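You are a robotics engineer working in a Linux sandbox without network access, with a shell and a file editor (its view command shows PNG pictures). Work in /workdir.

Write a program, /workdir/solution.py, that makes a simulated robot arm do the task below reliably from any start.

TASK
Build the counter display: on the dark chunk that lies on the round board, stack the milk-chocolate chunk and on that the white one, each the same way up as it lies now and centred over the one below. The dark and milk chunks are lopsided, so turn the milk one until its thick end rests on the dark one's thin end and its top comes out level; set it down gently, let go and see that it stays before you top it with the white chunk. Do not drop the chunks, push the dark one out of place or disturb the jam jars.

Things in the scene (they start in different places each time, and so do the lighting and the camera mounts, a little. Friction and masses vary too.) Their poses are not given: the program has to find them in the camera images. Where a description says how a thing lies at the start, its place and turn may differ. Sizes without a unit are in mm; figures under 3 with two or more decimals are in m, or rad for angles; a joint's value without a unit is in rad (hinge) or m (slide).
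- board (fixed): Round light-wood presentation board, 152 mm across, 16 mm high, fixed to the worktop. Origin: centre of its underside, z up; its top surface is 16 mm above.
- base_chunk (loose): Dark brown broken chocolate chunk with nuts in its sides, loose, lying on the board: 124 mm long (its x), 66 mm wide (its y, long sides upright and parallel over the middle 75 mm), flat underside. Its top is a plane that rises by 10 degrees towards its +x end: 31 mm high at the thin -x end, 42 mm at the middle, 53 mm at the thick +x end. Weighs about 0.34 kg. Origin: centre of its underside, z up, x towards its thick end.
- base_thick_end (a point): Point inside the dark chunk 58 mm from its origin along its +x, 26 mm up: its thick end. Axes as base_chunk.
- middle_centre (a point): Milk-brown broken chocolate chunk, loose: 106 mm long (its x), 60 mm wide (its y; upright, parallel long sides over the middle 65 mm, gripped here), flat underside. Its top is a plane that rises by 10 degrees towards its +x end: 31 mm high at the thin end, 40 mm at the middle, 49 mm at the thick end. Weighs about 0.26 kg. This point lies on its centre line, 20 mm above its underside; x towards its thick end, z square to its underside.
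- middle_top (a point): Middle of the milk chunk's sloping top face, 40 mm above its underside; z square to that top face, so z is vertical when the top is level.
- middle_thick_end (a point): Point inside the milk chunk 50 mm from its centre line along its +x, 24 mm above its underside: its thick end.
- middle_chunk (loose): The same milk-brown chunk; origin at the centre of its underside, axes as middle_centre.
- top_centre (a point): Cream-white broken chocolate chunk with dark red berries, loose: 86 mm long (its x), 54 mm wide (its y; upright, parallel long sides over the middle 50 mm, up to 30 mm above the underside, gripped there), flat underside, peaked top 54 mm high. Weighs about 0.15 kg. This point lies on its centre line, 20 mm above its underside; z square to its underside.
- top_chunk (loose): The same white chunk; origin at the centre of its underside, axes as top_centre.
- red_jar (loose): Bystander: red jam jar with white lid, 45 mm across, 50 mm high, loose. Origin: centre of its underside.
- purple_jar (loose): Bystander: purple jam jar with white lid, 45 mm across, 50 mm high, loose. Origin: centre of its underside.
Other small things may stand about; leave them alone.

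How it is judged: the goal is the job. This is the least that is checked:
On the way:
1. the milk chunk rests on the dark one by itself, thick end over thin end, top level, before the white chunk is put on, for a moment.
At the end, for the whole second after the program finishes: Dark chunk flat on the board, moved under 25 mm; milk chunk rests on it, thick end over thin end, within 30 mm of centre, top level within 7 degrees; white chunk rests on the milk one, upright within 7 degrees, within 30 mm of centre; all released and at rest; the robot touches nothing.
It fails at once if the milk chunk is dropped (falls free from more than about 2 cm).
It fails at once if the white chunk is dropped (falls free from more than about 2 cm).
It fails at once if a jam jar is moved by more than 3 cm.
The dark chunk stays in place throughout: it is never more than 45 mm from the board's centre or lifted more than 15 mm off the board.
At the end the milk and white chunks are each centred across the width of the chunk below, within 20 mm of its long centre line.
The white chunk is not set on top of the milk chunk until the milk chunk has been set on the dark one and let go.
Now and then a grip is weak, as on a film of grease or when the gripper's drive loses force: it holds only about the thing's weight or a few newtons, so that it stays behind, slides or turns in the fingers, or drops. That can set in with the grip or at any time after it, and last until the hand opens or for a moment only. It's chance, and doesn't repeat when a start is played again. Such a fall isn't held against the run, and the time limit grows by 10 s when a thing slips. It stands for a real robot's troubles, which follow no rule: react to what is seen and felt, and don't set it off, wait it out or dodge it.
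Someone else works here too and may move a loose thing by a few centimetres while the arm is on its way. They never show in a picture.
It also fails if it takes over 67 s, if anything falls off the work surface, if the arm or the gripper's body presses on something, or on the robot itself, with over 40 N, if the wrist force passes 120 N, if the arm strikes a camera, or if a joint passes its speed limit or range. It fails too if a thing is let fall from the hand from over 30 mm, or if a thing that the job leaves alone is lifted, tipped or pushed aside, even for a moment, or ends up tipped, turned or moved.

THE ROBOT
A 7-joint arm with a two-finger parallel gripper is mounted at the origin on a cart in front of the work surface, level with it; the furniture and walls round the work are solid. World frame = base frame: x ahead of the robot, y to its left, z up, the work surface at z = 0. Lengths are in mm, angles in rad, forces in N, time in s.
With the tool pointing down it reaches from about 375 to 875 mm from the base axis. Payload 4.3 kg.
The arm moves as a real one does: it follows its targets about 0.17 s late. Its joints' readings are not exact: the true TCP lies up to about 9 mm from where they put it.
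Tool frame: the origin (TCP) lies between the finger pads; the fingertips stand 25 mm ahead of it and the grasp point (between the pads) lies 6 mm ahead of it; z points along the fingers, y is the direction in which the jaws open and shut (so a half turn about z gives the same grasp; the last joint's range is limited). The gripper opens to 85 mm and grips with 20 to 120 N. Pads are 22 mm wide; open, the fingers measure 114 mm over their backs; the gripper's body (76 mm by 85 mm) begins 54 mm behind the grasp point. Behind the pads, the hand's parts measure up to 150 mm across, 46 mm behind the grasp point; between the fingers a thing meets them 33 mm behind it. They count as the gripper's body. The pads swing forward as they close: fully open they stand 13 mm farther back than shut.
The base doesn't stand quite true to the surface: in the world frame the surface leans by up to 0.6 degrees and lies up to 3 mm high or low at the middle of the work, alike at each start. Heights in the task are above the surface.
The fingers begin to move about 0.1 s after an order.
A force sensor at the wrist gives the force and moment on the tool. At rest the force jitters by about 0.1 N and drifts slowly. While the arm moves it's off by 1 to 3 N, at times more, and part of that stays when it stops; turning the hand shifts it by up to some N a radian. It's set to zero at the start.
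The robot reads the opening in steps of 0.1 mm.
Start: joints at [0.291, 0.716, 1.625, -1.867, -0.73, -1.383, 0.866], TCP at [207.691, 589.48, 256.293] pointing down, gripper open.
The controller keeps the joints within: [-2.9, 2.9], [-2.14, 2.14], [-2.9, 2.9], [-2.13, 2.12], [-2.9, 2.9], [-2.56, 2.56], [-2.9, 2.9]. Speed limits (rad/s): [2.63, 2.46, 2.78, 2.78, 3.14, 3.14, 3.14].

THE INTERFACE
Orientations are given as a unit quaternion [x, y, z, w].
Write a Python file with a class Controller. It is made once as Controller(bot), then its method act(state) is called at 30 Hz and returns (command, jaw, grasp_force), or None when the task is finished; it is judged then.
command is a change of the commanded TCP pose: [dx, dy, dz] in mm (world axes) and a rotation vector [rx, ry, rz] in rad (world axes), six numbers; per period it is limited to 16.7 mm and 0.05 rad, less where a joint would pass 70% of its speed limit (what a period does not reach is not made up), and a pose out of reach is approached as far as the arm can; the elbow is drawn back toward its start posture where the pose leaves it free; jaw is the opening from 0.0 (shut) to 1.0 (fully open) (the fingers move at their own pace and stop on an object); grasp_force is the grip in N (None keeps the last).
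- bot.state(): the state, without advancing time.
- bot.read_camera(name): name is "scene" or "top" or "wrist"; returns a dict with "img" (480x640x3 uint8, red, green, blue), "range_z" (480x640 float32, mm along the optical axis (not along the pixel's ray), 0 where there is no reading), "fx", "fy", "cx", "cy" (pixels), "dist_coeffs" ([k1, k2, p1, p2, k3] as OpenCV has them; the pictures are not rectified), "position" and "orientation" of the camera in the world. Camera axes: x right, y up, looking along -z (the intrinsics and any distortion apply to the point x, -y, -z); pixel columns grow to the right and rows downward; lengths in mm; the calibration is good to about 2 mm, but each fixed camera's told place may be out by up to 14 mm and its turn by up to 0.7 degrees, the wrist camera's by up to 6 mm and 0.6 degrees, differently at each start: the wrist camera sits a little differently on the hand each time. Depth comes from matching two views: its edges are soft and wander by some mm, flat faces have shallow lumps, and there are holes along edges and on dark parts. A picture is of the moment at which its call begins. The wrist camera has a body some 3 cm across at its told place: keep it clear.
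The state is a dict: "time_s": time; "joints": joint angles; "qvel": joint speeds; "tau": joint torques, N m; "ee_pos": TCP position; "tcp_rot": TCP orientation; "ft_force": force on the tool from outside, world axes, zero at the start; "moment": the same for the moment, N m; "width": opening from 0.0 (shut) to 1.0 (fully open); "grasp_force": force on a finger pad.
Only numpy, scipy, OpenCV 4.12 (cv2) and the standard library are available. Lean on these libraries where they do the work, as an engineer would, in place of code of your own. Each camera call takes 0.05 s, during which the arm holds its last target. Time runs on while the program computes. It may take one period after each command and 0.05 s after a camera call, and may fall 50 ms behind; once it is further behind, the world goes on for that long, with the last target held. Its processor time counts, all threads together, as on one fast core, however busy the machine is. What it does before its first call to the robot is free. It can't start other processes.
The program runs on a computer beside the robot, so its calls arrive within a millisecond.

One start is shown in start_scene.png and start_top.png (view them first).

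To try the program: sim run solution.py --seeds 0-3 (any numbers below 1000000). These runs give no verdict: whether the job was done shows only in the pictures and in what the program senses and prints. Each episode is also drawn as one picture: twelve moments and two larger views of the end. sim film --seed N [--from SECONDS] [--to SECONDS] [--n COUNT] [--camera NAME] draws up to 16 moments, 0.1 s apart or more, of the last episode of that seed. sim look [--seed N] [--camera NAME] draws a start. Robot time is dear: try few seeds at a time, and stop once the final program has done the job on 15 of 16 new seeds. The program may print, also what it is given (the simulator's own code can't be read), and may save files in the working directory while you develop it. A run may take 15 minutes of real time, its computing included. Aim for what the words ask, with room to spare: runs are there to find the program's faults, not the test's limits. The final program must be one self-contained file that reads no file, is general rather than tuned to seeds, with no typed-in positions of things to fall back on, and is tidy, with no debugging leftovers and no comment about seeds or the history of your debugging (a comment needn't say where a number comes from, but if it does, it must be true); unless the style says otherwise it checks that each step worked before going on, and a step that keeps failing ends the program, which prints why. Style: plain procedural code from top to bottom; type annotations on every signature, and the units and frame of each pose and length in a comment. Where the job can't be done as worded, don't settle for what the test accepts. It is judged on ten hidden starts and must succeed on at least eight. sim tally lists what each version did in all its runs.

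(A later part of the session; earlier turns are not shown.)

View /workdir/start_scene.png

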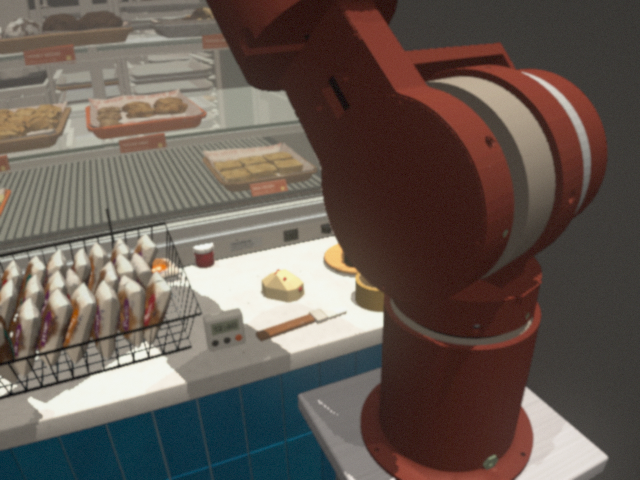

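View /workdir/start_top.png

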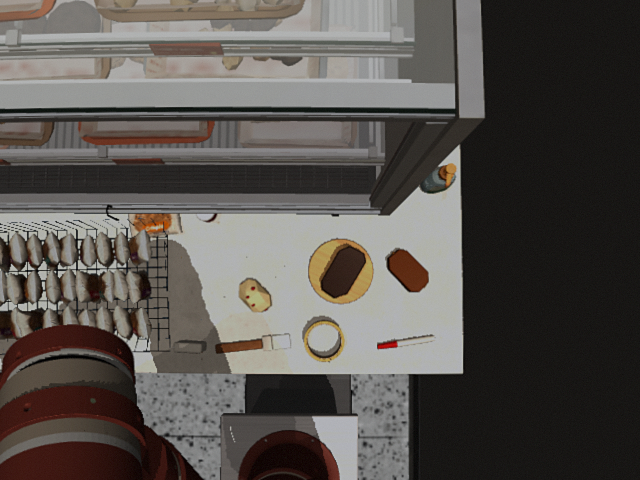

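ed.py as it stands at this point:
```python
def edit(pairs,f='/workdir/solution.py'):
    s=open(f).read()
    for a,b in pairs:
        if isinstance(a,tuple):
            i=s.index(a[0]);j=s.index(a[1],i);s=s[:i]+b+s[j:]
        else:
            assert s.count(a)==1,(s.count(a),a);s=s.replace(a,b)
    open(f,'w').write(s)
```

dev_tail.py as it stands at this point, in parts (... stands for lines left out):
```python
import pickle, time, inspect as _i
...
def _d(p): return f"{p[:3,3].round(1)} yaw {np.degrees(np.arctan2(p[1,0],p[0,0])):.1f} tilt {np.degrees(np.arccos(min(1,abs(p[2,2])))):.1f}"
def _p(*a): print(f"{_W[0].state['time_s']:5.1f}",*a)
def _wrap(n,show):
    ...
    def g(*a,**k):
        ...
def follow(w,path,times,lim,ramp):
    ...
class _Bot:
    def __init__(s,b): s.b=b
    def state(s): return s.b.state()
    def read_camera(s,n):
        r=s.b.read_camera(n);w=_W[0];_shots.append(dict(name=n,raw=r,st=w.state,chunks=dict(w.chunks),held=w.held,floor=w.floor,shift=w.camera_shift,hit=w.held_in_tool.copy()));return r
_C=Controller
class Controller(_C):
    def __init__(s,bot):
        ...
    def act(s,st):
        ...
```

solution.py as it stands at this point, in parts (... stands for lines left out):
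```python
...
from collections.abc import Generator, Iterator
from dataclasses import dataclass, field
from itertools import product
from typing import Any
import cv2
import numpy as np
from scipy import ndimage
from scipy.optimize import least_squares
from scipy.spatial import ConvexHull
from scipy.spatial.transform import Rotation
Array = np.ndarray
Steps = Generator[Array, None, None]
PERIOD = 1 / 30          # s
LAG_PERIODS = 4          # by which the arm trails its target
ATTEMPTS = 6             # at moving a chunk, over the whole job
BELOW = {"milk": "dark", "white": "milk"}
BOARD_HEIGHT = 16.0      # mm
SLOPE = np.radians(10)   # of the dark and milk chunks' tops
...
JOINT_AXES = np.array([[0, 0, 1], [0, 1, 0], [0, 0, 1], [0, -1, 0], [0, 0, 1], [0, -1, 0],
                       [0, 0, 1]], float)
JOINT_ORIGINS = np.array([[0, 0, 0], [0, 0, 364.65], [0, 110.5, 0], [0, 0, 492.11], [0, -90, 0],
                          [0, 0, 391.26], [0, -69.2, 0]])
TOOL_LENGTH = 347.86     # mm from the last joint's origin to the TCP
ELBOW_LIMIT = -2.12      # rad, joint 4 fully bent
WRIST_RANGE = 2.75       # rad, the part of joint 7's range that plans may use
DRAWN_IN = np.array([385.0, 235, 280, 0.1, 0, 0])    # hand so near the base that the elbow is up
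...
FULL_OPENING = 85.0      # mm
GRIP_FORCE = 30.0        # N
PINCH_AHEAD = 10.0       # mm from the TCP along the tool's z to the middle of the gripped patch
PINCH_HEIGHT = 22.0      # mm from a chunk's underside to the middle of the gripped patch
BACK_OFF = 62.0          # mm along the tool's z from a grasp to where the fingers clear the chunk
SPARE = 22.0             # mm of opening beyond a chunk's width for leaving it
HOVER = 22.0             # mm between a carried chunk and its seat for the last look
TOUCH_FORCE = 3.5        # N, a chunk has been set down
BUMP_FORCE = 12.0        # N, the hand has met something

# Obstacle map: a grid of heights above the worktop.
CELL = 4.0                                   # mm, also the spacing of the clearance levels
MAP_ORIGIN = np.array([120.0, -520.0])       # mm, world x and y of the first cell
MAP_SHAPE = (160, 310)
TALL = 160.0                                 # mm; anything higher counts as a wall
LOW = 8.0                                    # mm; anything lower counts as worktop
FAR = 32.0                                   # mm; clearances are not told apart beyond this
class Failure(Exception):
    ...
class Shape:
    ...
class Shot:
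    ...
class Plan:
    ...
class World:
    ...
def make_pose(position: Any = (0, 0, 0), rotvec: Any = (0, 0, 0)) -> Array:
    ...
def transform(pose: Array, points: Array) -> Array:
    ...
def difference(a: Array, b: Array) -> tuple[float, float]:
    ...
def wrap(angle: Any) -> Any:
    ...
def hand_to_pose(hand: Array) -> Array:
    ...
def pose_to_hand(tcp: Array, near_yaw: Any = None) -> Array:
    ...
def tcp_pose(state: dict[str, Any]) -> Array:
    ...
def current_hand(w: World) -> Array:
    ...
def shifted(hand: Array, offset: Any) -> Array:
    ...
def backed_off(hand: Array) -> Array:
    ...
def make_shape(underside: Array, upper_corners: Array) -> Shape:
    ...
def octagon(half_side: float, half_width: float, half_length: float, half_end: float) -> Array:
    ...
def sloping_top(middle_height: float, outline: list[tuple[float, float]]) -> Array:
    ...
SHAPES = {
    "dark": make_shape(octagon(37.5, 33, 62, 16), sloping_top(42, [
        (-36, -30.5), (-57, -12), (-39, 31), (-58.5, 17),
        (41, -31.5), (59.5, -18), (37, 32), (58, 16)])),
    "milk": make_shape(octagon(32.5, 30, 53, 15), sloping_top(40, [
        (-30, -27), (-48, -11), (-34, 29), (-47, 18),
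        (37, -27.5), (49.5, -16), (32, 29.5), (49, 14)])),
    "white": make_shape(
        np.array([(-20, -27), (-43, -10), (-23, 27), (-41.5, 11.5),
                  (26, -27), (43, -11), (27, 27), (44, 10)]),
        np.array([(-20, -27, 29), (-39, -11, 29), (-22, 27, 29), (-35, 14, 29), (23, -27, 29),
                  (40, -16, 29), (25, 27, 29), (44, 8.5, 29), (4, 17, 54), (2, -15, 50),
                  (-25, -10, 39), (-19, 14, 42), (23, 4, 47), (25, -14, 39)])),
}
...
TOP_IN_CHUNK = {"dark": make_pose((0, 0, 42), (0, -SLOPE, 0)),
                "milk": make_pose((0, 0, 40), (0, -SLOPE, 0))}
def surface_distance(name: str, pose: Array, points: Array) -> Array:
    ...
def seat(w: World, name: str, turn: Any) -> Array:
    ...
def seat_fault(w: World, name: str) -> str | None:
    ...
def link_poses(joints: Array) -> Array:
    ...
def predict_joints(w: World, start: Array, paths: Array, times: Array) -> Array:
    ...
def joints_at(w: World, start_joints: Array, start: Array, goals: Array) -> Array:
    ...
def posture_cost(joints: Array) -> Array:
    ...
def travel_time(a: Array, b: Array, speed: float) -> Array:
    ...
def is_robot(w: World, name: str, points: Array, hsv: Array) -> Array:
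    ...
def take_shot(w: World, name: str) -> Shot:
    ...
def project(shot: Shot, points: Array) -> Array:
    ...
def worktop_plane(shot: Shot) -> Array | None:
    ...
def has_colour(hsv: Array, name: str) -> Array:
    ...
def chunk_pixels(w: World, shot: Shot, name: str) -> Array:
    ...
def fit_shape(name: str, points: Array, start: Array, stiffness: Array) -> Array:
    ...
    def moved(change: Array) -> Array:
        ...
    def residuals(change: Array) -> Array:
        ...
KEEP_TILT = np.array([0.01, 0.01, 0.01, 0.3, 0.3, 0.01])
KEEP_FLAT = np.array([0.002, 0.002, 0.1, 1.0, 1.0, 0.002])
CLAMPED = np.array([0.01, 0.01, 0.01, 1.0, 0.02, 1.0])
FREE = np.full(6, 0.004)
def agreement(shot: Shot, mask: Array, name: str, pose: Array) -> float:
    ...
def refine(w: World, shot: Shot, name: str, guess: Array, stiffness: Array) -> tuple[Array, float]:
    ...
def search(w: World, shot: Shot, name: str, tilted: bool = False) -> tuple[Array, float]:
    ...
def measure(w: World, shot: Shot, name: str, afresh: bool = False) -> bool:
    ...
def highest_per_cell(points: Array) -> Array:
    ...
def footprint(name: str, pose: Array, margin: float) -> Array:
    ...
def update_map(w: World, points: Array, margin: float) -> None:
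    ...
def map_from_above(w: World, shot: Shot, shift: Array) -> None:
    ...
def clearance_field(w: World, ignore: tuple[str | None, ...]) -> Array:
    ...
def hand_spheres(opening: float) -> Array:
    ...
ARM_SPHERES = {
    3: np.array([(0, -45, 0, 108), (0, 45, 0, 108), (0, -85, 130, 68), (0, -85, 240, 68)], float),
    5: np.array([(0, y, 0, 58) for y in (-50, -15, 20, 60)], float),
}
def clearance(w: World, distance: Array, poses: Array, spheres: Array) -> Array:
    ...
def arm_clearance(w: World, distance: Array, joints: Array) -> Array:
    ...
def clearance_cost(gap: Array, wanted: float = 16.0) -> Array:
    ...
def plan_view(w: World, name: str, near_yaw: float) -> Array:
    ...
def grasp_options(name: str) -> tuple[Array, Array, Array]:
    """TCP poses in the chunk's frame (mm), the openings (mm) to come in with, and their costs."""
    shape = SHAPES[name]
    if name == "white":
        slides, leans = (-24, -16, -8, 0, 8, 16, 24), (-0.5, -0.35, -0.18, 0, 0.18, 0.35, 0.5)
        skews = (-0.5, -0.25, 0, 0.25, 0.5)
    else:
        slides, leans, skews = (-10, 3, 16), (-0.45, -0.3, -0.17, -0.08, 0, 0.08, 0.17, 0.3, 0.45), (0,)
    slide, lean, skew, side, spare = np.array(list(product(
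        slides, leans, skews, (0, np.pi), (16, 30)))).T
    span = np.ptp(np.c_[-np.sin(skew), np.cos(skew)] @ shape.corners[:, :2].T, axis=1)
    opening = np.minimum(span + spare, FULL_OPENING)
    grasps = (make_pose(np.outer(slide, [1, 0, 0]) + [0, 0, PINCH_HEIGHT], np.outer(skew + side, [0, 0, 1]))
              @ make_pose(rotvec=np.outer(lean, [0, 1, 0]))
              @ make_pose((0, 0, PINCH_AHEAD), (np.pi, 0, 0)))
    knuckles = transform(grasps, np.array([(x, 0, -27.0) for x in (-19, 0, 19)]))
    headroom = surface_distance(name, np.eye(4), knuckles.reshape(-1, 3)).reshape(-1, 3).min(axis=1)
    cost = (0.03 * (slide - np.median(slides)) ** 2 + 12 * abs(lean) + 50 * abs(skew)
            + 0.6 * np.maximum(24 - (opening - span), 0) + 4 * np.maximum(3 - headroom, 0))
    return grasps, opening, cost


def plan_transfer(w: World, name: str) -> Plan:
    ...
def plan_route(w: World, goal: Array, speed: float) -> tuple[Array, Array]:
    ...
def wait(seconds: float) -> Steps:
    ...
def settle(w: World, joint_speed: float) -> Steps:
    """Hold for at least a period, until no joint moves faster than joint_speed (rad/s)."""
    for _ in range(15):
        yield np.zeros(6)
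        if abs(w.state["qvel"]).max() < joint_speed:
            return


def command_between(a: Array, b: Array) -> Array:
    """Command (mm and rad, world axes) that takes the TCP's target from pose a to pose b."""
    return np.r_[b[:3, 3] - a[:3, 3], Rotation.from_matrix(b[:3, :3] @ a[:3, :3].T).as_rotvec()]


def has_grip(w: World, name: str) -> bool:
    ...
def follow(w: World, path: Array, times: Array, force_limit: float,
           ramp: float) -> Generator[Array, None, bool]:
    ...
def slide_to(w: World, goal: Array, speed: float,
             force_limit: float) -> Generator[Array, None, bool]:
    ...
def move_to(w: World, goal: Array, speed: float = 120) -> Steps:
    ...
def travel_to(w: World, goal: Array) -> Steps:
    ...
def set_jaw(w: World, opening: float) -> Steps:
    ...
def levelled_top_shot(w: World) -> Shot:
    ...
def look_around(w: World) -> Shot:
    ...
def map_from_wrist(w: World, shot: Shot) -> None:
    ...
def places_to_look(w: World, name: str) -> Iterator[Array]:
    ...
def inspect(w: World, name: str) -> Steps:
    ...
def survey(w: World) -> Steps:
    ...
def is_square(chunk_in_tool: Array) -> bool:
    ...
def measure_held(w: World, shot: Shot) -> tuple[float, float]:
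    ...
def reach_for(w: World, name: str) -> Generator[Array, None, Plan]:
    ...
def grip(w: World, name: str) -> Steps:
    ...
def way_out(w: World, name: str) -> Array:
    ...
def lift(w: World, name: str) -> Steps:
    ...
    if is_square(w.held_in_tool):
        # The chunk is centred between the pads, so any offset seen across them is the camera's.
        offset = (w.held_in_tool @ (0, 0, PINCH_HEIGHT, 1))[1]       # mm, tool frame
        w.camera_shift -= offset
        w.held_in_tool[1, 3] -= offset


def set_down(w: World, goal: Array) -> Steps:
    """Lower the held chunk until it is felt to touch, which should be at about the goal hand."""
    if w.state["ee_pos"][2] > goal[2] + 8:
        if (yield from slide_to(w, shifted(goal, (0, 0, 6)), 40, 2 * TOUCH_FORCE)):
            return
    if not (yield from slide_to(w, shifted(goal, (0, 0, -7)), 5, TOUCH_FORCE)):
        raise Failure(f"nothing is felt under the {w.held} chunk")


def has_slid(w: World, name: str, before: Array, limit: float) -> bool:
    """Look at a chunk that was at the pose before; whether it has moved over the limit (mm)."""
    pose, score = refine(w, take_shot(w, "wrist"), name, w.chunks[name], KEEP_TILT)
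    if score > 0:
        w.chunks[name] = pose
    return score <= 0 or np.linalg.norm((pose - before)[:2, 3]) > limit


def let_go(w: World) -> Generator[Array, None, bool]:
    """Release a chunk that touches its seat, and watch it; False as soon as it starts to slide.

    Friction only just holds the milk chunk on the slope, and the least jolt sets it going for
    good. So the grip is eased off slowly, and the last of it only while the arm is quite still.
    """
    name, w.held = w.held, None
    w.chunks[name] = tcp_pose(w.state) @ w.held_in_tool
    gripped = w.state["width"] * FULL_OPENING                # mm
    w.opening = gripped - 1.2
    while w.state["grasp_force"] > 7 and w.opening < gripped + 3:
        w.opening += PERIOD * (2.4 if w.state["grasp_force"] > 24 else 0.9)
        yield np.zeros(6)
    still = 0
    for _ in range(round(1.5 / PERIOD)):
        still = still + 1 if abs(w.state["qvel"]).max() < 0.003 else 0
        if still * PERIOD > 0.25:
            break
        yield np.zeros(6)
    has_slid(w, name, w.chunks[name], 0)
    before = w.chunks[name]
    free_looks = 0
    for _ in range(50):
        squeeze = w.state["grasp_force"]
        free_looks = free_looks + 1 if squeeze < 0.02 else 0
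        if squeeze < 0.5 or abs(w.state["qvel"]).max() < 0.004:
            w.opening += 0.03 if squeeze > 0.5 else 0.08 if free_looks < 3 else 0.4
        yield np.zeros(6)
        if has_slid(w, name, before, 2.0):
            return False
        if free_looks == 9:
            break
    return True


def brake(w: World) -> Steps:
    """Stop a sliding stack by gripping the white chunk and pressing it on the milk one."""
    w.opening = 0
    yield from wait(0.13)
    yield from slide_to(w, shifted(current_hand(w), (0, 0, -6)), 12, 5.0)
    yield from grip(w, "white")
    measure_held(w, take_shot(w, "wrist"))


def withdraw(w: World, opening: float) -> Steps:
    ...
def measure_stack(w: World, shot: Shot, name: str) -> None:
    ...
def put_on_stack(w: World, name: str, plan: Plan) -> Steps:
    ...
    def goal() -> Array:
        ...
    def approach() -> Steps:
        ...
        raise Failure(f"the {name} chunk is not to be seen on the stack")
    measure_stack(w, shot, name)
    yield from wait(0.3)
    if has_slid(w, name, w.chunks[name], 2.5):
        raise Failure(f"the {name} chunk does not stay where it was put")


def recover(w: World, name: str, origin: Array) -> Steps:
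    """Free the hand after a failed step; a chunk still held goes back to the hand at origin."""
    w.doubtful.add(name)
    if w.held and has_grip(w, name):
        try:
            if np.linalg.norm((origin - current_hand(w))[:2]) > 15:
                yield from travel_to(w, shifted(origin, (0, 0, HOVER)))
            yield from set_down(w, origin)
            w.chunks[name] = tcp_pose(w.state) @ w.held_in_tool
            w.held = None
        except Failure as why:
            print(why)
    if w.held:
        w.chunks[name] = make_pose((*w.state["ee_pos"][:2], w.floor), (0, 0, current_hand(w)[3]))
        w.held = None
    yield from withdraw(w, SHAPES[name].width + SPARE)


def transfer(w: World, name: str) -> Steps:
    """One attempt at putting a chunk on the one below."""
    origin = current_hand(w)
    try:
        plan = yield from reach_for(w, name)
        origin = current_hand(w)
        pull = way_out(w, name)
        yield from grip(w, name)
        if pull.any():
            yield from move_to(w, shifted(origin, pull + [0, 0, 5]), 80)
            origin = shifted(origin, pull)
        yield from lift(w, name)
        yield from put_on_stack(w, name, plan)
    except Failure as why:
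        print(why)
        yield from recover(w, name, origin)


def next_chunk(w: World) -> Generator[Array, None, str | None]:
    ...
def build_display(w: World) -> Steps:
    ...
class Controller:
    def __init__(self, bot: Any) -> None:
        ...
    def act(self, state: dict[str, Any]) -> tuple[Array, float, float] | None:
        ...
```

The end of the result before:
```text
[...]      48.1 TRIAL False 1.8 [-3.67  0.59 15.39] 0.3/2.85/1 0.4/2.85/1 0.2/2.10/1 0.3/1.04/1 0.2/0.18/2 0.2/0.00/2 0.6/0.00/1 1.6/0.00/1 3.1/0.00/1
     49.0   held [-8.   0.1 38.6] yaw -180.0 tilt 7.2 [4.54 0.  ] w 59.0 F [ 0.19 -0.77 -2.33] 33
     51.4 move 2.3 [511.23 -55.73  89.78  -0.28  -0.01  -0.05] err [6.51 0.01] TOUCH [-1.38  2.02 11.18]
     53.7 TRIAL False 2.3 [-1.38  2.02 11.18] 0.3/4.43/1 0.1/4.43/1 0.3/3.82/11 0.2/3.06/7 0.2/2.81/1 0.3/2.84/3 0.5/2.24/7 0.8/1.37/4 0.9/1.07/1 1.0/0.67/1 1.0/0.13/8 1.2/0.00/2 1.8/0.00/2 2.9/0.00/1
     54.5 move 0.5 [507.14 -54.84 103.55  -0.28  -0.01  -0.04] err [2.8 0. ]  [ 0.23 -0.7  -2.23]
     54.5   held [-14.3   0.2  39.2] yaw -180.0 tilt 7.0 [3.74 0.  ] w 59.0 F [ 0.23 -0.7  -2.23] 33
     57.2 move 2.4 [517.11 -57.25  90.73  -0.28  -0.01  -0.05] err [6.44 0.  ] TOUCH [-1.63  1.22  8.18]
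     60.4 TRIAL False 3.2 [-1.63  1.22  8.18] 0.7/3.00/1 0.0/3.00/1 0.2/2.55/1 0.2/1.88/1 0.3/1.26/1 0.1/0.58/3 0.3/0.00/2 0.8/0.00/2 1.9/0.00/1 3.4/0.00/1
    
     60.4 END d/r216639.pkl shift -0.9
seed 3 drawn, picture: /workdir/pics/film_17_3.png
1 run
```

```bash
cd /workdir; python - <<'E'
from ed import edit
edit([("w=_W[0];_shots.append(","w=_W[0]\n        if len(_shots)<2 or _i.stack()[2].function!='has_slid':_shots.append("),("hit=w.held_in_tool.copy()));return r","hit=w.held_in_tool.copy()))\n        return r"),("_i.stack()[2].function","__import__('sys')._getframe(2).f_code.co_name")],'dev_tail.py')
E
cat > exp_tail.py <<'E'

def pos(w):
    pose,sc=_refine0(w,take_shot(w,'wrist'),'milk',w.chunks['milk'],KEEP_TILT);w.chunks['milk']=pose;return (np.linalg.inv(seat(w,'milk',0.))@pose)
def trial(w,k):
    name,w.held=w.held,None;w.chunks[name]=tcp_pose(w.state)@w.held_in_tool
    g=w.state['width']*85;w.opening=g-1.2;T=[]
    while w.state['grasp_force']>.9:
        f=w.state['grasp_force'];w.opening+=PERIOD*(2.4 if f>24 else .9 if f>9 else .3 if f>3 else .12);yield np.zeros(6)
    for i in range(24):
        if i%4==0:T.append(f"{w.state['grasp_force']:.2f}/{w.state['ft_force'][2]:.1f}/{abs(w.state['qvel']).max()*1000:.0f}")
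        yield np.zeros(6)
    pos(w);P=pos(w);x0=P[0,3];free=0;r=True;T.append('|')
    for i in range(40):
        f=w.state['grasp_force'];free=free+1 if f<.02 else 0
        w.opening+=.015 if free<2 else .1 if free<5 else .4
        yield np.zeros(6)
        x=pos(w)[0,3]-x0;T.append(f"{x:.1f}/{f:.2f}/{abs(w.state['qvel']).max()*1000:.0f}")
        if x<-2: r=False;break
        if free==8:break
    _p('TRIAL',r,_d(P),' '.join(T))
def let_go(w):
    for k in range(14):
        yield from trial(w,k)
        if w.state['time_s']>59: raise SystemExit
        yield from grip(w,'milk')
        yield from slide_to(w,shifted(current_hand(w),(0,0,4)),60,12)
        measure_held(w,take_shot(w,'wrist'))
        g=pose_to_hand(seat(w,'milk',np.pi)@np.linalg.inv(w.held_in_tool),current_hand(w)[3]);g[3:]=current_hand(w)[3:]
        if np.linalg.norm((g-current_hand(w))[:2])>3: yield from slide_to(w,shifted(g,(0,0,6)),40,12)
        yield from slide_to(w,shifted(g,(0,0,-7)),6,4.5)
    raise SystemExit
def build_display(w):
    try:
        yield from survey(w); yield from inspect(w,'milk'); yield from transfer(w,'milk')
    except (Failure,SystemExit) as e: print(e)
_shots=type('L',(list,),{'append':lambda s,x:None})()
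E
(cat solution.py; echo "_refine0=refine"; cat dev_tail.py exp_tail.py) > dev.py; sim run dev.py --seeds 3 | grep -v "refine\|search\|PLAN\|held"
```

```text
seed 3: stopped at 60.79 s: the program stopped with an error, or used up its computing time (60.79 s, 1.14 s of it while the program computed)
  peaks (forces smoothed over 0.04 s; joint_speed as a share of its limit): {'wrist_N': 55.13, 'joint_speed': 0.56}; upsets: ['middle_chunk was moved 25 mm at 4.4 s']
  printed:
    Traceback (most recent call last):
      File "/workdir/dev.py", line 1240, in act
        f=f'd/r{int(time.time())%1000000}.pkl';_p('END',f,'shift',round(s.world.camera_shift,1));pickle.dump((_log,_shots,s.world.heights,s.world.walls),open(f,'wb'))
                                                                                                 ~~~~~~~~~~~^^^^^^^^^^^^^^^^^^^^^^^^^^^^^^^^^^^^^^^^^^^^^^^^^^^^^^^^^^
    _pickle.PicklingError: Can't pickle <class 'program.L'>: attribute lookup L on program failed
      4.8 move 2.5 [ 488.22 -101.61  186.45    1.8     0.      0.  ] err [1.4  0.01]  q [ 0.63 -2.08 -1.59] [ 0.63 -2.08 -1.59]
      6.9 move 2.1 [ 453.56 -326.37  170.83    1.8     0.      0.  ] err [3.13 0.01]  q [ 0.64 -1.94 -1.98] [ 0.66 -1.95 -1.96]
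      8.3 move 1.3 [ 452.49 -247.27   89.77    1.87   -0.16   -0.05] err [2.37 0.01]  q [ 0.08 -2.12 -1.75] [ 0.08 -2.12 -1.75]
      9.7 move 1.2 [ 456.33 -255.96   29.02    1.87   -0.17   -0.05] err [2.3  0.01]  [-0.48 -0.2  -0.43]
     10.7 move 0.6 [ 455.64 -256.99   45.95    1.86   -0.17   -0.05] err [5.28 0.01]  [ 0.18  0.15 -2.48]
     13.7 move 3.0 [497.67 -46.22 109.18  -0.28  -0.    -0.01] err [4.81 0.01]  q [-0.02 -1.96  0.26] [ 0.01 -1.95  0.3 ]
     15.0 move 0.8 [498.4  -52.81  93.75  -0.28  -0.    -0.01] err [2.4 0. ]  [-0.08 -1.   -2.71]
     17.3 move 1.7 [498.4  -52.81  80.75  -0.28  -0.    -0.01] err [6.17 0.  ] TOUCH [ 0.06  0.69 33.38]
     21.2 TRIAL True [-4.9 -1.3 -0.7] yaw 179.1 tilt 0.6 0.78/1.2/5 0.48/0.7/1 0.48/0.8/1 0.47/0.9/0 0.47/0.8/0 0.48/0.7/1 | 0.1/0.47/1 -0.1/0.47/1 -0.0/0.37/1 0.1/0.23/1 -0.2/0.13/1 -0.1/0.07/1 -0.1/0.03/1 0.0/0.01/1 0.0/0.00/1 0.3/0.00/2 -0.0/0.00/1 0.0/0.00/0 0.0/0.00/1 -0.2/0.00/1 -0.1/0.00/0
     22.0 move 0.4 [494.03 -52.86  89.87  -0.28  -0.    -0.  ] err [2.41 0.  ]  [-0.02 -0.65 -2.61]
     22.8 move 0.6 [498.63 -52.41  93.51  -0.28  -0.     0.  ] err [3.06 0.  ]  [ 0.27 -0.47 -2.63]
     24.9 move 1.6 [498.63 -52.41  80.51  -0.28  -0.     0.  ] err [6.25 0.  ] TOUCH [-5.81  4.97 42.76]
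     27.8 TRIAL True [-0.5  0.3 -0.7] yaw 178.4 tilt 0.7 0.78/-1.4/1 0.46/-0.9/1 0.46/-0.9/1 0.46/-0.9/1 0.46/-0.9/1 0.46/-0.8/1 | 0.1/0.46/1 -0.1/0.46/1 -0.0/0.33/1 -0.0/0.28/1 -0.1/0.22/1 -0.1/0.08/1 -0.2/0.01/1 -0.2/0.00/1 -0.1/0.00/1 -0.2/0.00/1 -0.1/0.00/1 -0.1/0.00/1 -0.3/0.00/1 -0.1/0.00/1
     29.8 move 1.0 [498.8  -52.38  80.4   -0.28  -0.     0.  ] err [6.03 0.  ] TOUCH [-6.99  3.08 54.04]
     32.7 TRIAL True [-1.8  0.5 -0.7] yaw 178.1 tilt 0.8 0.61/1.1/2 0.21/0.2/2 0.28/0.4/3 0.49/-0.3/10 0.46/-0.4/1 0.19/-0.4/7 | -0.0/0.17/1 0.1/0.13/4 -0.0/0.03/6 0.1/0.09/4 0.1/0.05/2 0.1/0.06/1 0.1/0.02/1 -0.0/0.00/1 0.1/0.00/1 0.0/0.00/1 0.1/0.00/1 0.0/0.00/1 0.1/0.00/1 0.1/0.00/1
     34.6 move 1.0 [499.93 -52.28  81.17  -0.28  -0.     0.  ] err [6.06 0.  ] TOUCH [-5.79  1.67 41.13]
     37.6 TRIAL True [-1.7  0.8 -0.8] yaw 178.8 tilt 0.8 0.79/1.1/2 0.26/0.2/6 0.48/-0.2/8 0.39/0.0/1 0.44/0.9/4 0.21/0.4/2 | -0.4/0.24/9 -0.7/0.16/7 -0.9/0.09/1 -1.0/0.10/0 -0.8/0.09/1 -1.0/0.05/1 -1.0/0.03/1 -0.9/0.00/1 -1.0/0.00/1 -1.0/0.00/1 -1.0/0.00/1 -1.0/0.00/1 -0.9/0.00/1 -0.7/0.00/1 -0.9/0.00/1
     38.4 move 0.4 [498.41 -51.83  90.5   -0.28   0.     0.01] err [2.05 0.  ]  [-0.12 -0.26 -2.42]
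     41.1 move 1.6 [500.16 -52.66  80.78  -0.28   0.     0.01] err [5.97 0.  ] TOUCH [-6.37  5.25 45.85]
     44.4 TRIAL True [-2.1  0.1 -0.9] yaw 178.4 tilt 0.8 0.79/1.6/1 0.41/0.9/1 0.42/1.0/1 0.42/0.9/1 0.41/0.9/1 0.41/0.9/1 | -0.1/0.41/1 -0.1/0.41/1 -0.2/0.18/1 -0.1/0.02/14 -0.2/0.13/6 -0.4/0.21/2 -0.3/0.19/1 -0.3/0.11/1 -0.4/0.05/1 -0.4/0.01/1 -0.4/0.00/1 -0.3/0.00/1 -0.4/0.00/0 -0.2/0.00/1 -0.4/0.00/1 -0.4/0.00/1 -0.3/0.00/1
     46.3 move 1.0 [500.43 -52.69  80.72  -0.28   0.     0.01] err [5.86 0.  ] TOUCH [-2.61 -2.53 10.52]
     49.3 TRIAL True [-3.3  0.2 -1.1] yaw 178.3 tilt 0.8 0.31/-0.6/14 0.07/-0.2/1 0.08/-0.1/1 0.37/0.3/6 0.27/-0.5/5 0.29/-0.3/1 | -0.1/0.25/2 -0.0/0.22/1 -0.0/0.10/1 0.0/0.02/0 -0.1/0.00/1 -0.0/0.00/1 -0.1/0.00/1 -0.1/0.00/1 -0.1/0.00/1 0.0/0.00/1 -0.0/0.00/1
     51.2 move 1.0 [500.67 -52.74  80.92  -0.28   0.     0.02] err [5.8 0. ] TOUCH [-4.45 -1.15 19.77]
     53.7 TRIAL False [-2.7  0.7 -1.1] yaw 178.4 tilt 0.8 0.87/0.3/1 0.45/0.1/1 0.45/0.1/2 0.42/0.5/1 0.42/0.4/1 0.42/0.3/1 | 0.2/0.42/0 0.1/0.42/1 -0.3/0.17/11 -0.8/0.05/7 -1.1/0.04/1 -1.2/0.02/1 -1.7/0.00/1 -2.8/0.00/1
     55.5 move 0.8 [505.23 -54.36  94.71  -0.28   0.     0.02] err [3.88 0.01]  [-0.08 -0.67 -2.5 ]
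     57.6 move 1.7 [505.23 -54.36  81.71  -0.28   0.     0.02] err [5.53 0.  ] TOUCH [-6.95  6.29 46.9 ]
     60.7 TRIAL True [-1.1  0.4 -1.2] yaw 178.1 tilt 0.8 0.78/-1.1/1 0.45/-0.7/1 0.45/-0.6/1 0.45/-0.6/1 0.45/-0.5/1 0.45/-0.6/1 | -0.0/0.45/1 -0.1/0.45/1 0.0/0.35/0 -0.1/0.28/1 -0.0/0.24/1 0.0/0.11/1 -0.3/0.03/1 -0.2/0.00/1 -0.1/0.00/1 -0.1/0.00/0 -0.0/0.00/1 -0.1/0.00/1 -0.0/0.00/1 -0.1/0.00/1 -0.2/0.00/4
    
     60.7 END d/r216850.pkl shift -0.2
seed 3 drawn, picture: /workdir/pics/film_18_3.png
1 run
```

```bash
cd /workdir; python - <<'E'
from ed import edit
edit([
(("def set_down","def has_slid"),'''def set_down(w: World, goal: Array) -> Steps:
    """Lower the held chunk until it is felt to touch, which should be at about the goal hand."""
    unloaded = w.state["ft_force"][2]
    if w.state["ee_pos"][2] > goal[2] + 8:
        yield from slide_to(w, shifted(goal, (0, 0, 6)), 40, 2 * TOUCH_FORCE)
    for _ in range(4):
        if w.state["ft_force"][2] - unloaded > TOUCH_FORCE:
            return
        if not (yield from slide_to(w, shifted(goal, (0, 0, -6)), 4, TOUCH_FORCE)):
            break
        if w.state["ee_pos"][2] < goal[2] + 2:
            return
    raise Failure(f"nothing is felt under the {w.held} chunk")


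'''),
(("def let_go","def brake"),'''def let_go(w: World) -> Generator[Array, None, bool]:
    """Release a chunk that touches its seat, and watch it; False as soon as it starts to slide.

    Friction only just holds the milk chunk on the slope, and the least jolt sets it going for
    good. So the grip is eased until the chunk carries its own weight, and the rest is taken off
    by hundredths of a millimetre while the arm is quite still.
    """
    name, w.held = w.held, None
    w.chunks[name] = tcp_pose(w.state) @ w.held_in_tool
    gripped = w.state["width"] * FULL_OPENING                # mm
    w.opening = gripped - 1.2
    while w.state["grasp_force"] > 0.9 and w.opening < gripped + 3:
        rate = np.interp(w.state["grasp_force"], (1, 3, 9, 24, 28), (0.12, 0.2, 0.6, 1, 2.4))  # mm/s
        w.opening += rate * PERIOD
        yield np.zeros(6)
    still = 0.0                                              # s
    for _ in range(round(1.5 / PERIOD)):
        still = still + PERIOD if is_still(w) else 0.0
        if still < 0.4:
            yield np.zeros(6)
        else:
            break
    has_slid(w, name, w.chunks[name], 0)
    before = w.chunks[name]
    free_looks = 0
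    for look in range(50):
        free_looks = free_looks + 1 if w.state["grasp_force"] < 0.02 else 0
        if free_looks > 1:
            w.opening += 0.1 if free_looks < 5 else 0.4
        elif is_still(w):
            w.opening += 0.015 if look < 15 else 0.05
        yield np.zeros(6)
        if has_slid(w, name, before, 2.0):
            return False
        if free_looks == 9:
            break
    return True


'''),
("def command_between",'''def is_still(w: World) -> bool:
    return abs(w.state["qvel"]).max() < 0.004


def command_between'''),
("TOUCH_FORCE = 3.5 ","TOUCH_FORCE = 3.0 "),
(("def recover","def transfer"),'''def recover(w: World, name: str, origin: Array) -> Steps:
    """Free the hand after a failed step; a chunk still held goes back to the hand at origin."""
    w.doubtful.add(name)
    if w.held and has_grip(w, name):
        try:
            if np.linalg.norm((origin - current_hand(w))[:2]) > 15:
                yield from travel_to(w, shifted(origin, (0, 0, HOVER)))
            if not (yield from slide_to(w, shifted(origin, (0, 0, 5)), 40, 2 * TOUCH_FORCE)):
                yield from slide_to(w, shifted(origin, (0, 0, -2)), 8, TOUCH_FORCE)
        except Failure as why:
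            print(why)
    if w.held:
        last = tcp_pose(w.state) @ w.held_in_tool
        w.chunks[name] = make_pose((*last[:2, 3], w.floor), (0, 0, np.arctan2(last[1, 0], last[0, 0])))
        w.held = None
    yield from withdraw(w, SHAPES[name].width + SPARE)
    if np.linalg.norm((origin - current_hand(w))[:2]) < 45:
        pose, score = refine(w, take_shot(w, "wrist"), name, w.chunks[name], KEEP_TILT)
        if score > 0.5:
            w.chunks[name] = pose
            w.doubtful.discard(name)


'''),
("slides, leans, skews = (-10, 3, 16), (-0.45, -0.3, -0.17, -0.08, 0, 0.08, 0.17, 0.3, 0.45), (0,)",
 "slides, leans = (-20, -9, 3, 15, 25), (-0.45, -0.3, -0.17, -0.08, 0, 0.08, 0.17, 0.3, 0.45)\n        skews = (0,)"),
("(0, np.pi), (16, 30))","(0, np.pi), (11, 18, 30))"),
("+ 0.6 * np.maximum(24 - (opening - span), 0)","+ 0.06 * np.maximum(24 - (opening - span), 0) ** 2"),
])
E
cat > dev.sh <<'E'
cat solution.py dev_tail.py > dev.py; sim run dev.py --seeds $1 > out.txt; grep -v "refine.*moved \[0\.[0-9 ]* 0\.0\? *[0-9]\?\]" out.txt | cut -c1-210
E
bash dev.sh 3,44,9
```

```text
seed 3: ran (52.06 s, 1.82 s of it while the program computed)
  peaks (forces smoothed over 0.04 s; joint_speed as a share of its limit): {'wrist_N': 36.04, 'joint_speed': 0.56}; upsets: ['middle_chunk was moved 25 mm at 4.4 s']
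  printed:
      0.0   search dark False [508.2 -56.6  16.5] yaw -23.7 tilt 0.0 0.9
      0.0   search milk False [ 477.2 -289.7    1.1] yaw -66.6 tilt 0.1 0.83
      0.0   search white False [575.7 131.4  -0.5] yaw 48.8 tilt 0.0 0.83
      2.3 PLAN milk [ 477.67 -290.89   32.97    1.98   -0.16   -0.07] [501.93 -53.83  89.59  -0.41  -0.    -0.  ] open 85 gap 32.0 g [ 1.3  0.  31.9] yaw 180.0 tilt 9.7 turn 3.14
      4.8 move 2.5 [ 488.22 -101.61  186.45    1.8     0.      0.  ] err [1.43 0.01]  q [ 0.63 -2.08 -1.59] [ 0.63 -2.08 -1.59]
      4.8   refine dark [503.5 -48.3  15.2] yaw -17.1 tilt 0.2 0.67 moved [9.59 0.11]
      4.8   search dark False [505.3 -47.5  15.4] yaw -16.4 tilt 0.0 0.67
      4.8 PLAN milk [ 472.97 -282.62   32.71    1.98   -0.16   -0.07] [497.01 -46.57  88.33  -0.3    0.    -0.  ] open 85 gap 32.0 g [ 1.3  0.  31.9] yaw 180.0 tilt 9.7 turn 3.14
      7.0 move 2.2 [ 452.46 -326.47  170.85    1.8     0.      0.  ] err [3.33 0.01]  q [ 0.63 -1.94 -1.98] [ 0.65 -1.95 -1.96]
      7.0   refine milk [ 456.2 -258.3   -2.8] yaw -72.9 tilt 0.1 1.0 moved [28.56  0.11]
      7.0   search milk False [ 455.9 -256.7   -3.1] yaw -73.3 tilt 0.0 1.0
    the milk chunk is to be moved: it is off its seat by (6, -215, -61) mm
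      7.0 PLAN milk [ 456.6  -259.45   29.08    1.87   -0.16   -0.05] [497.01 -46.57  88.33  -0.3    0.    -0.  ] open 85 gap 16.9 g [ 1.3  0.  31.9] yaw 180.0 tilt 9.7 turn 3.14
      8.3 move 1.3 [ 453.54 -249.31   90.17    1.87   -0.16   -0.05] err [2.6  0.01]  q [ 0.09 -2.12 -1.74] [ 0.09 -2.12 -1.73]
      8.3   refine milk [ 455.7 -255.1   -2.9] yaw -72.7 tilt 0.4 1.0 moved [3.2  0.01]
      9.7 move 1.2 [ 456.16 -256.14   29.01    1.87   -0.17   -0.05] err [2.38 0.01]  [-0.5  -0.05 -0.46]
     10.8 move 0.6 [ 455.43 -257.17   45.95    1.87   -0.17   -0.05] err [5.15 0.01]  [-0.31  0.37 -2.28]
     10.8   held [ 7.3  0.7 29.9] yaw -180.0 tilt 9.5 [0.77 0.  ] w 59.3 F [-0.31  0.37 -2.28] 33
     13.8 move 3.0 [496.32 -46.36 108.98  -0.3    0.    -0.01] err [4.66 0.01]  q [-0.03 -1.96  0.26] [ 0.   -1.95  0.3 ]
     13.8   held [ 7.2  0.4 29.8] yaw -180.0 tilt 9.5 [0.39 0.  ] w 59.3 F [ 0.05 -0.64 -2.52] 33
     13.8   refine dark [505.3 -53.7  15.9] yaw -16.4 tilt 0.2 0.11 moved [5.69 0.01]
     17.8 move 2.1 [498.18 -51.5   81.7   -0.29   0.    -0.01] err [5.15 0.  ] TOUCH [ 0.2   0.32 24.71]
     19.9   refine milk [501.6 -53.6  56.5] yaw 163.4 tilt 9.5 0.65 moved [2.21 0.01]
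     23.3   refine dark [504.6 -54.9  15.8] yaw -15.1 tilt 0.2 0.02 moved [1.37 0.02]
     23.6   seat milk [-3.7  0.5 -0.7] yaw 179.1 tilt 0.6
     23.6 PLAN white [557.35 124.    30.     0.85   0.38  -0.33] [480.29 -66.76 126.81   0.76   0.35  -0.35] open 72 gap 6.4 g [-20.8   0.   30.8] yaw 0.0 tilt 28.6 turn 4.19
     25.6 move 1.9 [511.04  94.65 169.23   1.     0.     0.  ] err [2.22 0.01]  q [ 0.48 -2.01 -0.44] [ 0.47 -2.   -0.45]
     25.6   refine white [584.  136.6   0.3] yaw 70.3 tilt 0.1 0.89 moved [13.36  0.37]
     25.6   search white False [584.  136.6   0.3] yaw 70.4 tilt 0.0 0.9
    the white chunk is to be moved: it is off its seat by (-35, -205, -96) mm
     25.6 PLAN white [572.41 110.82  31.09   0.73   0.33  -0.37] [499.83 -80.25 126.5    1.31   0.49  -0.12] open 81 gap -2.9 g [-28.2   2.3  30.8] yaw -28.6 tilt 28.6 turn 5.24
     27.4 move 1.9 [550.23  91.03  85.5    0.73   0.33  -0.37] err [4.47 0.01]  q [ 0.4  -2.12 -1.51] [ 0.39 -2.12 -1.53]
     27.4   refine white [583.2 134.5   0.9] yaw 70.9 tilt 0.1 0.88 moved [2.4  0.01]
     30.9 move 0.7 [550.87 109.25  36.14   0.74   0.34  -0.37] err [4.49 0.01]  [ 0.59 -0.37 -1.42]
     31.7   refine white [574.5 131.2  25.3] yaw 71.9 tilt 2.0 0.7 moved [8.18 0.04]
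     31.7   held [10.  -3.4 41.7] yaw -33.1 tilt 30.8 [8.77 0.04] w 54.3 F [ 0.8  -0.49 -1.06] 30
     34.1 move 2.4 [490.23 -82.04 148.54   1.3    0.52  -0.14] err [1.58 0.01]  q [ 0.37 -1.92 -2.03] [ 0.37 -1.92 -2.04]
     34.1   held [10.1 -3.4 41.7] yaw -33.2 tilt 30.8 [0.06 0.  ] w 54.3 F [ 0.09 -0.07 -1.51] 30
     34.1   refine milk [498.7 -52.2  56.4] yaw 167.2 tilt 9.3 0.04 moved [2.91 0.06]
     34.1   refine dark [503.7 -53.5  15.6] yaw -15.7 tilt 0.2 0.05 moved [1.59 0.01]
     38.2 move 1.9 [489.5  -80.55 120.61   1.36   0.52  -0.11] err [5.69 0.  ] TOUCH [-1.41 -0.54  7.49]
     50.4   refine milk [498.  -49.5  56.4] yaw 164.6 tilt 9.3 0.16 moved [2.83 0.04]
     50.4   refine dark [502.5 -51.7  15.7] yaw -16.3 tilt 0.2 0.06 moved [2.28 0.01]
     50.7   seat milk [-5.1  1.  -0.4] yaw -179.0 tilt 0.6
     50.7   seat white [-1.7  2.5 -0.2] yaw -56.9 tilt 0.4
    the display stands
     50.7 END d/r216999.pkl shift -0.7
seed 44: ran (55.18 s, 2.04 s of it while the program computed)
  peaks (forces smoothed over 0.04 s; joint_speed as a share of its limit): {'wrist_N': 44.95, 'joint_speed': 0.56}
  printed:
      0.0   search dark False [498.3 -82.7  14.9] yaw 17.6 tilt 0.1 0.8
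      0.0   search milk False [ 535.4 -262.1   -0.4] yaw -85.9 tilt 0.0 0.9
      0.0   search white False [610.1  80.1   0. ] yaw -58.8 tilt 0.0 0.58
      2.4 PLAN milk [ 535.59 -265.1    31.64   -1.5     0.      0.  ] [490.34 -85.28  87.9   -2.84   0.05  -0.16] open 85 gap 27.7 g [ 3.  0. 32.] yaw 0.0 tilt 0.0 turn 3.14
      4.7 move 2.3 [528.34   7.27 184.9   -1.4    0.     0.  ] err [1.24 0.01]  q [ 0.49 -1.96  1.77] [ 0.49 -1.97  1.77]
      4.7   refine dark [487.1 -91.1  16.2] yaw 12.3 tilt 0.4 0.72 moved [14.03  0.09]
      4.7   search dark False [487.1 -91.3  16.2] yaw 13.1 tilt 0.0 0.71
      4.7 PLAN milk [ 524.38 -273.44   32.02   -1.5     0.      0.  ] [478.66 -93.36  89.13  -2.93   0.04  -0.17] open 85 gap 29.0 g [ 3.  0. 32.] yaw 0.0 tilt 0.0 turn 3.14
      6.8 move 2.1 [ 504.16 -225.44  170.03   -1.4     0.      0.  ] err [1.43 0.  ]  q [ 0.55 -1.94  1.39] [ 0.54 -1.94  1.38]
      6.8   refine milk [ 520.9 -272.5   -2.2] yaw -87.6 tilt 0.4 0.99 moved [4.45 0.03]
      6.8   search milk False [ 520.6 -272.6   -2.2] yaw -87.3 tilt 0.0 0.99
    the milk chunk is to be moved: it is off its seat by (-16, -185, -57) mm
      6.8 PLAN milk [ 521.02 -275.69   29.81   -1.53    0.01    0.  ] [478.66 -93.36  89.13  -2.93   0.04  -0.17] open 85 gap 25.3 g [ 3.  0. 32.] yaw 0.0 tilt 0.0 turn 3.14
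      8.3 move 1.6 [ 521.08 -276.09   91.81   -1.53    0.01    0.  ] err [2.18 0.  ]  q [ 0.62 -1.92  1.6 ] [ 0.52 -1.88  1.52]
      8.3   refine milk [ 521.1 -273.9   -2.1] yaw -86.5 tilt 0.6 1.0 moved [1.44 0.02]
     11.6   refine milk [ 524.6 -275.4   16.6] yaw -86.4 tilt 0.5 0.77 moved [1.6 0. ]
     11.6   held [-1.2 -1.3 32.1] yaw 0.0 tilt 0.1 [1.63 0.  ] w 59.1 F [-0.34 -1.88 -2.66] 33
     13.5 move 1.9 [480.45 -92.97 111.53  -2.93   0.04  -0.17] err [4.1  0.01]  q [ 0.08 -2.12  2.69] [ 0.07 -2.12  2.72]
     13.5   held [-1.2  0.1 32.1] yaw 0.0 tilt 0.1 [0.14 0.  ] w 59.1 F [-1.6  -0.76 -3.7 ] 33
     13.5   refine dark [480.5 -94.1  15.7] yaw 9.3 tilt 0.4 0.08 moved [7.32 0.05]
     16.4 move 1.6 [473.66 -95.77  83.07  -2.98   0.03  -0.17] err [6.84 0.  ] TOUCH [-5.91  3.2  28.08]
     21.6   refine milk [482.2 -95.4  58.9] yaw -171.8 tilt 10.2 0.99 moved [1.18 0.  ]
     21.6   refine dark [481.3 -95.1  16.3] yaw 6.6 tilt 0.4 0.0 moved [1.44 0.05]
     21.9   seat milk [1.  0.2 0.5] yaw -178.4 tilt 0.4
     21.9 PLAN white [583.5   94.01  31.83   2.61  -0.18  -0.3 ] [ 448.46 -102.18  129.57   -2.5     0.22   -0.28] open 82 gap -9.3 g [-27.   -1.6  31.4] yaw -151.4 tilt 20.1 turn 3.14
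     25.5 move 3.6 [488.88  71.75 170.43   0.6    0.     0.  ] err [2.5  0.01]  q [ 0.62 -2.11 -0.01] [ 0.63 -2.12 -0.01]
     25.5   refine white [594.9  73.6   0.8] yaw -63.3 tilt 0.1 0.84 moved [4.41 0.08]
     25.5   search white False [594.9  73.6   0.9] yaw -63.3 tilt 0.0 0.84
    the white chunk is to be moved: it is off its seat by (-142, -150, -99) mm
     25.5 PLAN white [582.66  96.03  32.71  -0.6   -0.1   -0.15] [ 449.77 -101.2   130.02    0.64    0.12   -0.15] open 82 gap -15.4 g [-25.6  -0.9  31.8] yaw 28.6 tilt 10.3 turn 3.14
     27.8 move 2.3 [573.52 102.34  93.71  -0.6   -0.1   -0.15] err [2.85 0.01]  q [ 0.04 -1.91  1.25] [ 0.07 -1.92  1.29]
     27.8   refine white [596.7  71.9   2. ] yaw -62.9 tilt 0.1 0.84 moved [2.73 0.01]
     33.7 move 0.6 [541.58  93.29  55.7   -0.59  -0.11  -0.14] err [2.56 0.01]  [-0.01 -1.16 -0.62]
     33.7   refine white [562.   76.8  24. ] yaw -66.1 tilt 2.0 0.94 moved [10.99  0.06]
     33.7   held [18.8  3.7 37.3] yaw 32.4 tilt 12.2 [11.23  0.03] w 54.0 F [-0.01 -1.16 -0.62] 29
    the white chunk slid 11 mm and tipped 0.03 rad when lifted
     34.8 move 0.9 [543.12  93.68  38.08  -0.6   -0.1   -0.14] err [6.03 0.01] TOUCH [-2.18 -0.64 33.02]
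     36.2   seat milk [1.  0.2 0.5] yaw -178.4 tilt 0.4
    the white chunk is to be moved: it is off its seat by (-105, -157, -98) mm
     36.2 PLAN white [552.09  82.74  33.71  -0.65  -0.11  -0.14] [465.6  -98.91 130.1    0.64   0.12  -0.15] open 85 gap 11.1 g [-9.6 -0.9 31.8] yaw 28.6 tilt 10.3 turn 3.14
     37.1 move 0.9 [543.42  89.31  94.75  -0.65  -0.11  -0.14] err [1.64 0.01]  q [ 0.17 -2.05  1.47] [ 0.17 -2.05  1.48]
     39.4 move 0.6 [552.2   83.25  51.88  -0.67  -0.11  -0.14] err [5.14 0.01]  [ 0.41 -1.01 -0.69]
     39.4   refine white [564.   78.7  22.7] yaw -64.7 tilt 0.9 0.9 moved [3.82 0.04]
     39.4   held [ 4.6  0.5 33.4] yaw 26.7 tilt 11.0 [3.92 0.01] w 62.1 F [ 0.41 -1.01 -0.69] 30
     42.0 move 2.5 [ 465.72 -102.44  152.16    0.6     0.12   -0.16] err [9.87 0.01]  q [ 0.09 -2.09 -1.  ] [ 0.12 -2.08 -0.99]
     42.0   held [ 4.5  0.5 33.4] yaw 26.7 tilt 11.0 [0.07 0.  ] w 62.1 F [ 0.21 -1.01 -1.48] 30
     42.0   refine milk [486.2 -93.7  58.2] yaw -170.3 tilt 10.3 0.11 moved [4.42 0.03]
     42.0   refine dark [481.3 -93.7  16.1] yaw 9.5 tilt 0.4 0.0 moved [1.38 0.05]
     42.7 move 0.5 [ 470.02 -101.08  145.35    0.63    0.12   -0.16] err [3.56 0.  ]  [ 0.41 -0.42 -1.05]
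     43.5 move 0.6 [ 470.02 -101.08  135.35    0.63    0.12   -0.16] err [2.54 0.  ]  [-0.33 -0.76 -1.34]
     45.4 move 1.8 [ 470.02 -101.08  123.35    0.63    0.12   -0.16] err [6.85 0.  ] TOUCH [-0.6  -2.46  9.17]
     51.4   refine white [478.9 -93.5  98. ] yaw 11.1 tilt 0.2 0.8 moved [1.2  0.02]
     53.5   refine milk [484.5 -92.7  59. ] yaw -172.7 tilt 10.0 0.0 moved [2.12 0.04]
     53.8   seat milk [3.1 1.5 0.1] yaw 178.2 tilt 0.2
     53.8   seat white [-0.7  0.1 -0.2] yaw -176.2 tilt 0.7
    the display stands
     53.8 END d/r217009.pkl shift 1.3
seed 9: ran (42.66 s, 3.76 s of it while the program computed)
  peaks (forces smoothed over 0.04 s; joint_speed as a share of its limit): {'wrist_N': 24.08, 'joint_speed': 0.56}; upsets: ['middle_chunk was moved 22 mm at 6.1 s']
  printed:
      0.0   search dark False [ 601.5 -196.7   15.1] yaw 30.1 tilt 0.0 0.52
      0.0   search milk False [ 443.9 -265.2   -1. ] yaw -127.4 tilt 0.1 0.84
      0.0   search white False [413.3 144.3  -4.9] yaw 35.9 tilt 0.0 0.8
      2.5 PLAN milk [ 433.74 -278.39   30.85   -2.22    0.13   -0.1 ] [ 582.51 -207.68   85.62   -2.62    0.17   -0.3 ] open 85 gap 14.4 g [16.7  0.  31.9] yaw 0.0 tilt 9.7 turn 3.14
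      5.1 move 2.6 [ 541.51 -151.71  185.14   -1.      0.      0.  ] err [1.65 0.01]  q [ 0.59 -1.9   1.14] [ 0.57 -1.9   1.13]
      5.1   refine dark [ 583.7 -213.5   12.7] yaw 33.1 tilt 0.3 0.79 moved [24.62  0.05]
      5.1   search dark False [ 583.6 -213.3   12.7] yaw 33.9 tilt 0.0 0.77
      5.1 PLAN milk [ 415.9  -295.19   27.53   -2.22    0.13   -0.1 ] [ 564.98 -225.81   83.02   -2.56    0.19   -0.29] open 85 gap 12.2 g [16.7  0.  31.9] yaw 0.0 tilt 9.7 turn 3.14
      6.7 move 1.7 [ 456.01 -236.95  165.65   -1.8     0.      0.  ] err [1.41 0.  ]  q [ 0.38 -2.    1.64] [ 0.36 -1.99  1.63]
      6.7   refine milk [ 402.7 -286.3   -3.4] yaw -135.0 tilt 0.7 0.99 moved [23.69  0.13]
      6.7   search milk False [ 401.6 -287.4   -3. ] yaw -136.1 tilt 0.1 0.99
    the milk chunk is to be moved: it is off its seat by (-198, 38, -23) mm
      6.7 PLAN milk [ 391.24 -297.83   28.64   -2.36    0.11   -0.11] [ 564.98 -225.81   83.02   -2.56    0.19   -0.29] open 85 gap 12.2 g [16.7  0.  31.9] yaw 0.0 tilt 9.7 turn 3.14
      8.0 move 1.3 [ 384.42 -304.79   89.87   -2.36    0.11   -0.11] err [1.98 0.01]  q [ 0.3  -2.05  1.71] [ 0.31 -2.06  1.71]
      8.0   refine milk [ 400.  -284.1   -4.4] yaw -134.1 tilt 0.8 0.98 moved [3.68 0.02]
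     11.1 move 0.6 [ 388.83 -295.84   45.32   -2.34    0.12   -0.11] err [2.39 0.01]  [-1.99  0.97 -2.73]
     11.1   refine milk [ 398.6 -279.9   15.4] yaw -133.9 tilt 0.5 0.52 moved [5.93 0.01]
     11.1   held [-12.8   5.7  34.1] yaw 0.0 tilt 9.3 [5.87 0.01] w 59.5 F [-1.99  0.97 -2.73] 33
     13.8 move 2.8 [ 563.78 -226.59  104.46   -2.56    0.19   -0.29] err [2.87 0.01]  q [ 0.39 -1.88  1.99] [ 0.29 -1.83  1.9 ]
     13.8   held [-12.8  -0.2  34.1] yaw 0.0 tilt 9.4 [0.18 0.  ] w 59.5 F [-1.87  1.07 -3.06] 33
     13.8   refine dark [ 582.5 -213.8   10.6] yaw 29.5 tilt 0.4 0.1 moved [2.42 0.06]
     17.8 move 1.8 [ 561.78 -225.49   74.38   -2.63    0.17   -0.3 ] err [6.26 0.  ] TOUCH [-8.55  2.12 16.16]
     24.3   refine milk [ 582.  -214.9   52.4] yaw -151.1 tilt 9.8 0.96 moved [1.64 0.01]
    the dark chunk is no longer where it was
     25.7   seat milk [-0.8 -0.6  0. ] yaw 179.4 tilt 1.3
     25.7 PLAN milk [ 563.23 -226.17   81.01   -2.64    0.19   -0.29] [ 563.12 -224.94   80.9    -2.63    0.17   -0.3 ] open 85 gap 15.5 g [16.7  0.  31.9] yaw 0.0 tilt 9.7 turn 3.14
     27.3 move 1.6 [ 522.52 -123.76  230.56   -2.2     0.      0.  ] err [1.78 0.  ]  q [ 0.72 -1.95  2.37] [ 0.58 -1.92  2.31]
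     27.3   refine dark [ 582.7 -213.4   12.5] yaw 30.8 tilt 0.5 0.01 moved [2.02 0.02]
     27.3   search dark False [ 583.  -208.    13.6] yaw 20.2 tilt 0.1 0.09
     27.3   search dark True [ 578.  -222.7   52.1] yaw 27.1 tilt 10.3 0.79
     27.3 PLAN milk [ 562.18 -226.74   80.5    -2.64    0.25   -0.4 ] [ 569.46 -228.64  125.1    -2.67    0.15   -0.25] open 85 gap 3.3 g [18.   0.  31.6] yaw 0.0 tilt 17.2 turn 3.14
     28.2 move 1.0 [ 521.96 -124.94  222.43   -2.2     0.      0.  ] err [3.05 0.01]  q [ 0.74 -1.97  2.38] [ 0.64 -1.94  2.34]
     28.2   refine milk [ 575.8 -212.3   51.3] yaw -142.0 tilt 9.6 0.0 moved [6.83 0.16]
     28.2   search milk False [ 576.9 -232.4   -0.5] yaw 153.5 tilt 0.0 0.02
     28.2   search milk True [0. 0. 0.] yaw 0.0 tilt 0.0 0.0
     28.2   search milk False [616.5 329.2  -5.3] yaw -85.9 tilt 0.0 0.34
     28.2 PLAN milk [617.06 321.82  25.72  -1.5    0.45   0.03] [ 578.91 -223.83  124.5    -2.68    0.22   -0.39] open 71 gap -80.1 g [ 7.3  0.  31. ] yaw 0.0 tilt 25.8 turn 3.14
     31.4 move 3.2 [506.55 374.17 214.72  -1.4    0.     0.  ] err [3.01 0.01]  q [ 1.14 -1.82  2.69] [ 0.94 -1.77  2.58]
     31.4   refine milk [595.7 319.6  -8. ] yaw -57.3 tilt 3.1 0.11 moved [23.12  0.5 ]
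     31.4   search milk False [621.3 307.1  -1.3] yaw 64.8 tilt 0.0 0.19
     31.4   search milk True [611.5 326.6  -6.4] yaw -179.7 tilt 12.0 0.27
     31.4 PLAN milk [591.    -2.69  33.65   3.14   0.    -0.  ] [ 593.51 -216.44  125.41    0.47    0.02    0.01] open 85 gap -60.9 g [-9.  0. 32.] yaw 180.0 tilt 0.0 turn 3.14
     35.3 move 3.9 [490.   -47.69 221.65   1.     0.     0.  ] err [2.48 0.  ]  q [ 0.86 -2.12 -0.67] [ 0.78 -2.09 -0.69]
     35.3   search milk False [0. 0. 0.] yaw 0.0 tilt 0.0 0.0
     35.3   search milk True [ 598.2 -206.7   40.3] yaw -106.5 tilt 72.4 0.28
     35.3 PLAN milk [ 445.96 -422.69   31.06   -3.14    0.      0.3 ] [ 569.46 -228.64  125.1     0.47    0.15   -0.25] open 85 gap -62.5 g [18.  -0.  31.6] yaw 180.0 tilt 17.2 turn 3.14
     39.1 move 3.8 [ 458.   -332.69  169.51   -2.2     0.      0.  ] err [3. 0.]  q [ 0.51 -1.88  1.96] [ 0.33 -1.83  1.86]
     39.1   search milk False [0. 0. 0.] yaw 0.0 tilt 0.0 0.0
     39.1   search milk True [ 562.7 -223.2    3.3] yaw -43.8 tilt 89.3 0.18
     39.1 PLAN milk [ 603.   -222.69   27.53    0.     -0.      0.  ] [ 572.11 -227.31  125.53   -2.67    0.02    0.01] open 85 gap -43.2 g [15.  0. 32.] yaw 0.0 tilt 0.0 turn 3.14
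     41.3 move 2.2 [ 528.   -222.69  165.53   -0.6     0.      0.  ] err [1.76 0.  ]  q [ 1.04 -2.02  0.89] [ 0.9  -1.98  0.81]
     41.3   search milk False [0. 0. 0.] yaw 0.0 tilt 0.0 0.0
     41.3   search milk True [0. 0. 0.] yaw 0.0 tilt 0.0 0.0
    stopped: the milk chunk is not to be seen lying the right way up
     41.3 END d/r216991.pkl shift -5.6
seed 3 drawn, picture: /workdir/pics/film_21_3.png
seed 9 drawn, picture: /workdir/pics/film_21_9.png
seed 44 drawn, picture: /workdir/pics/film_21_44.png
3 run
```

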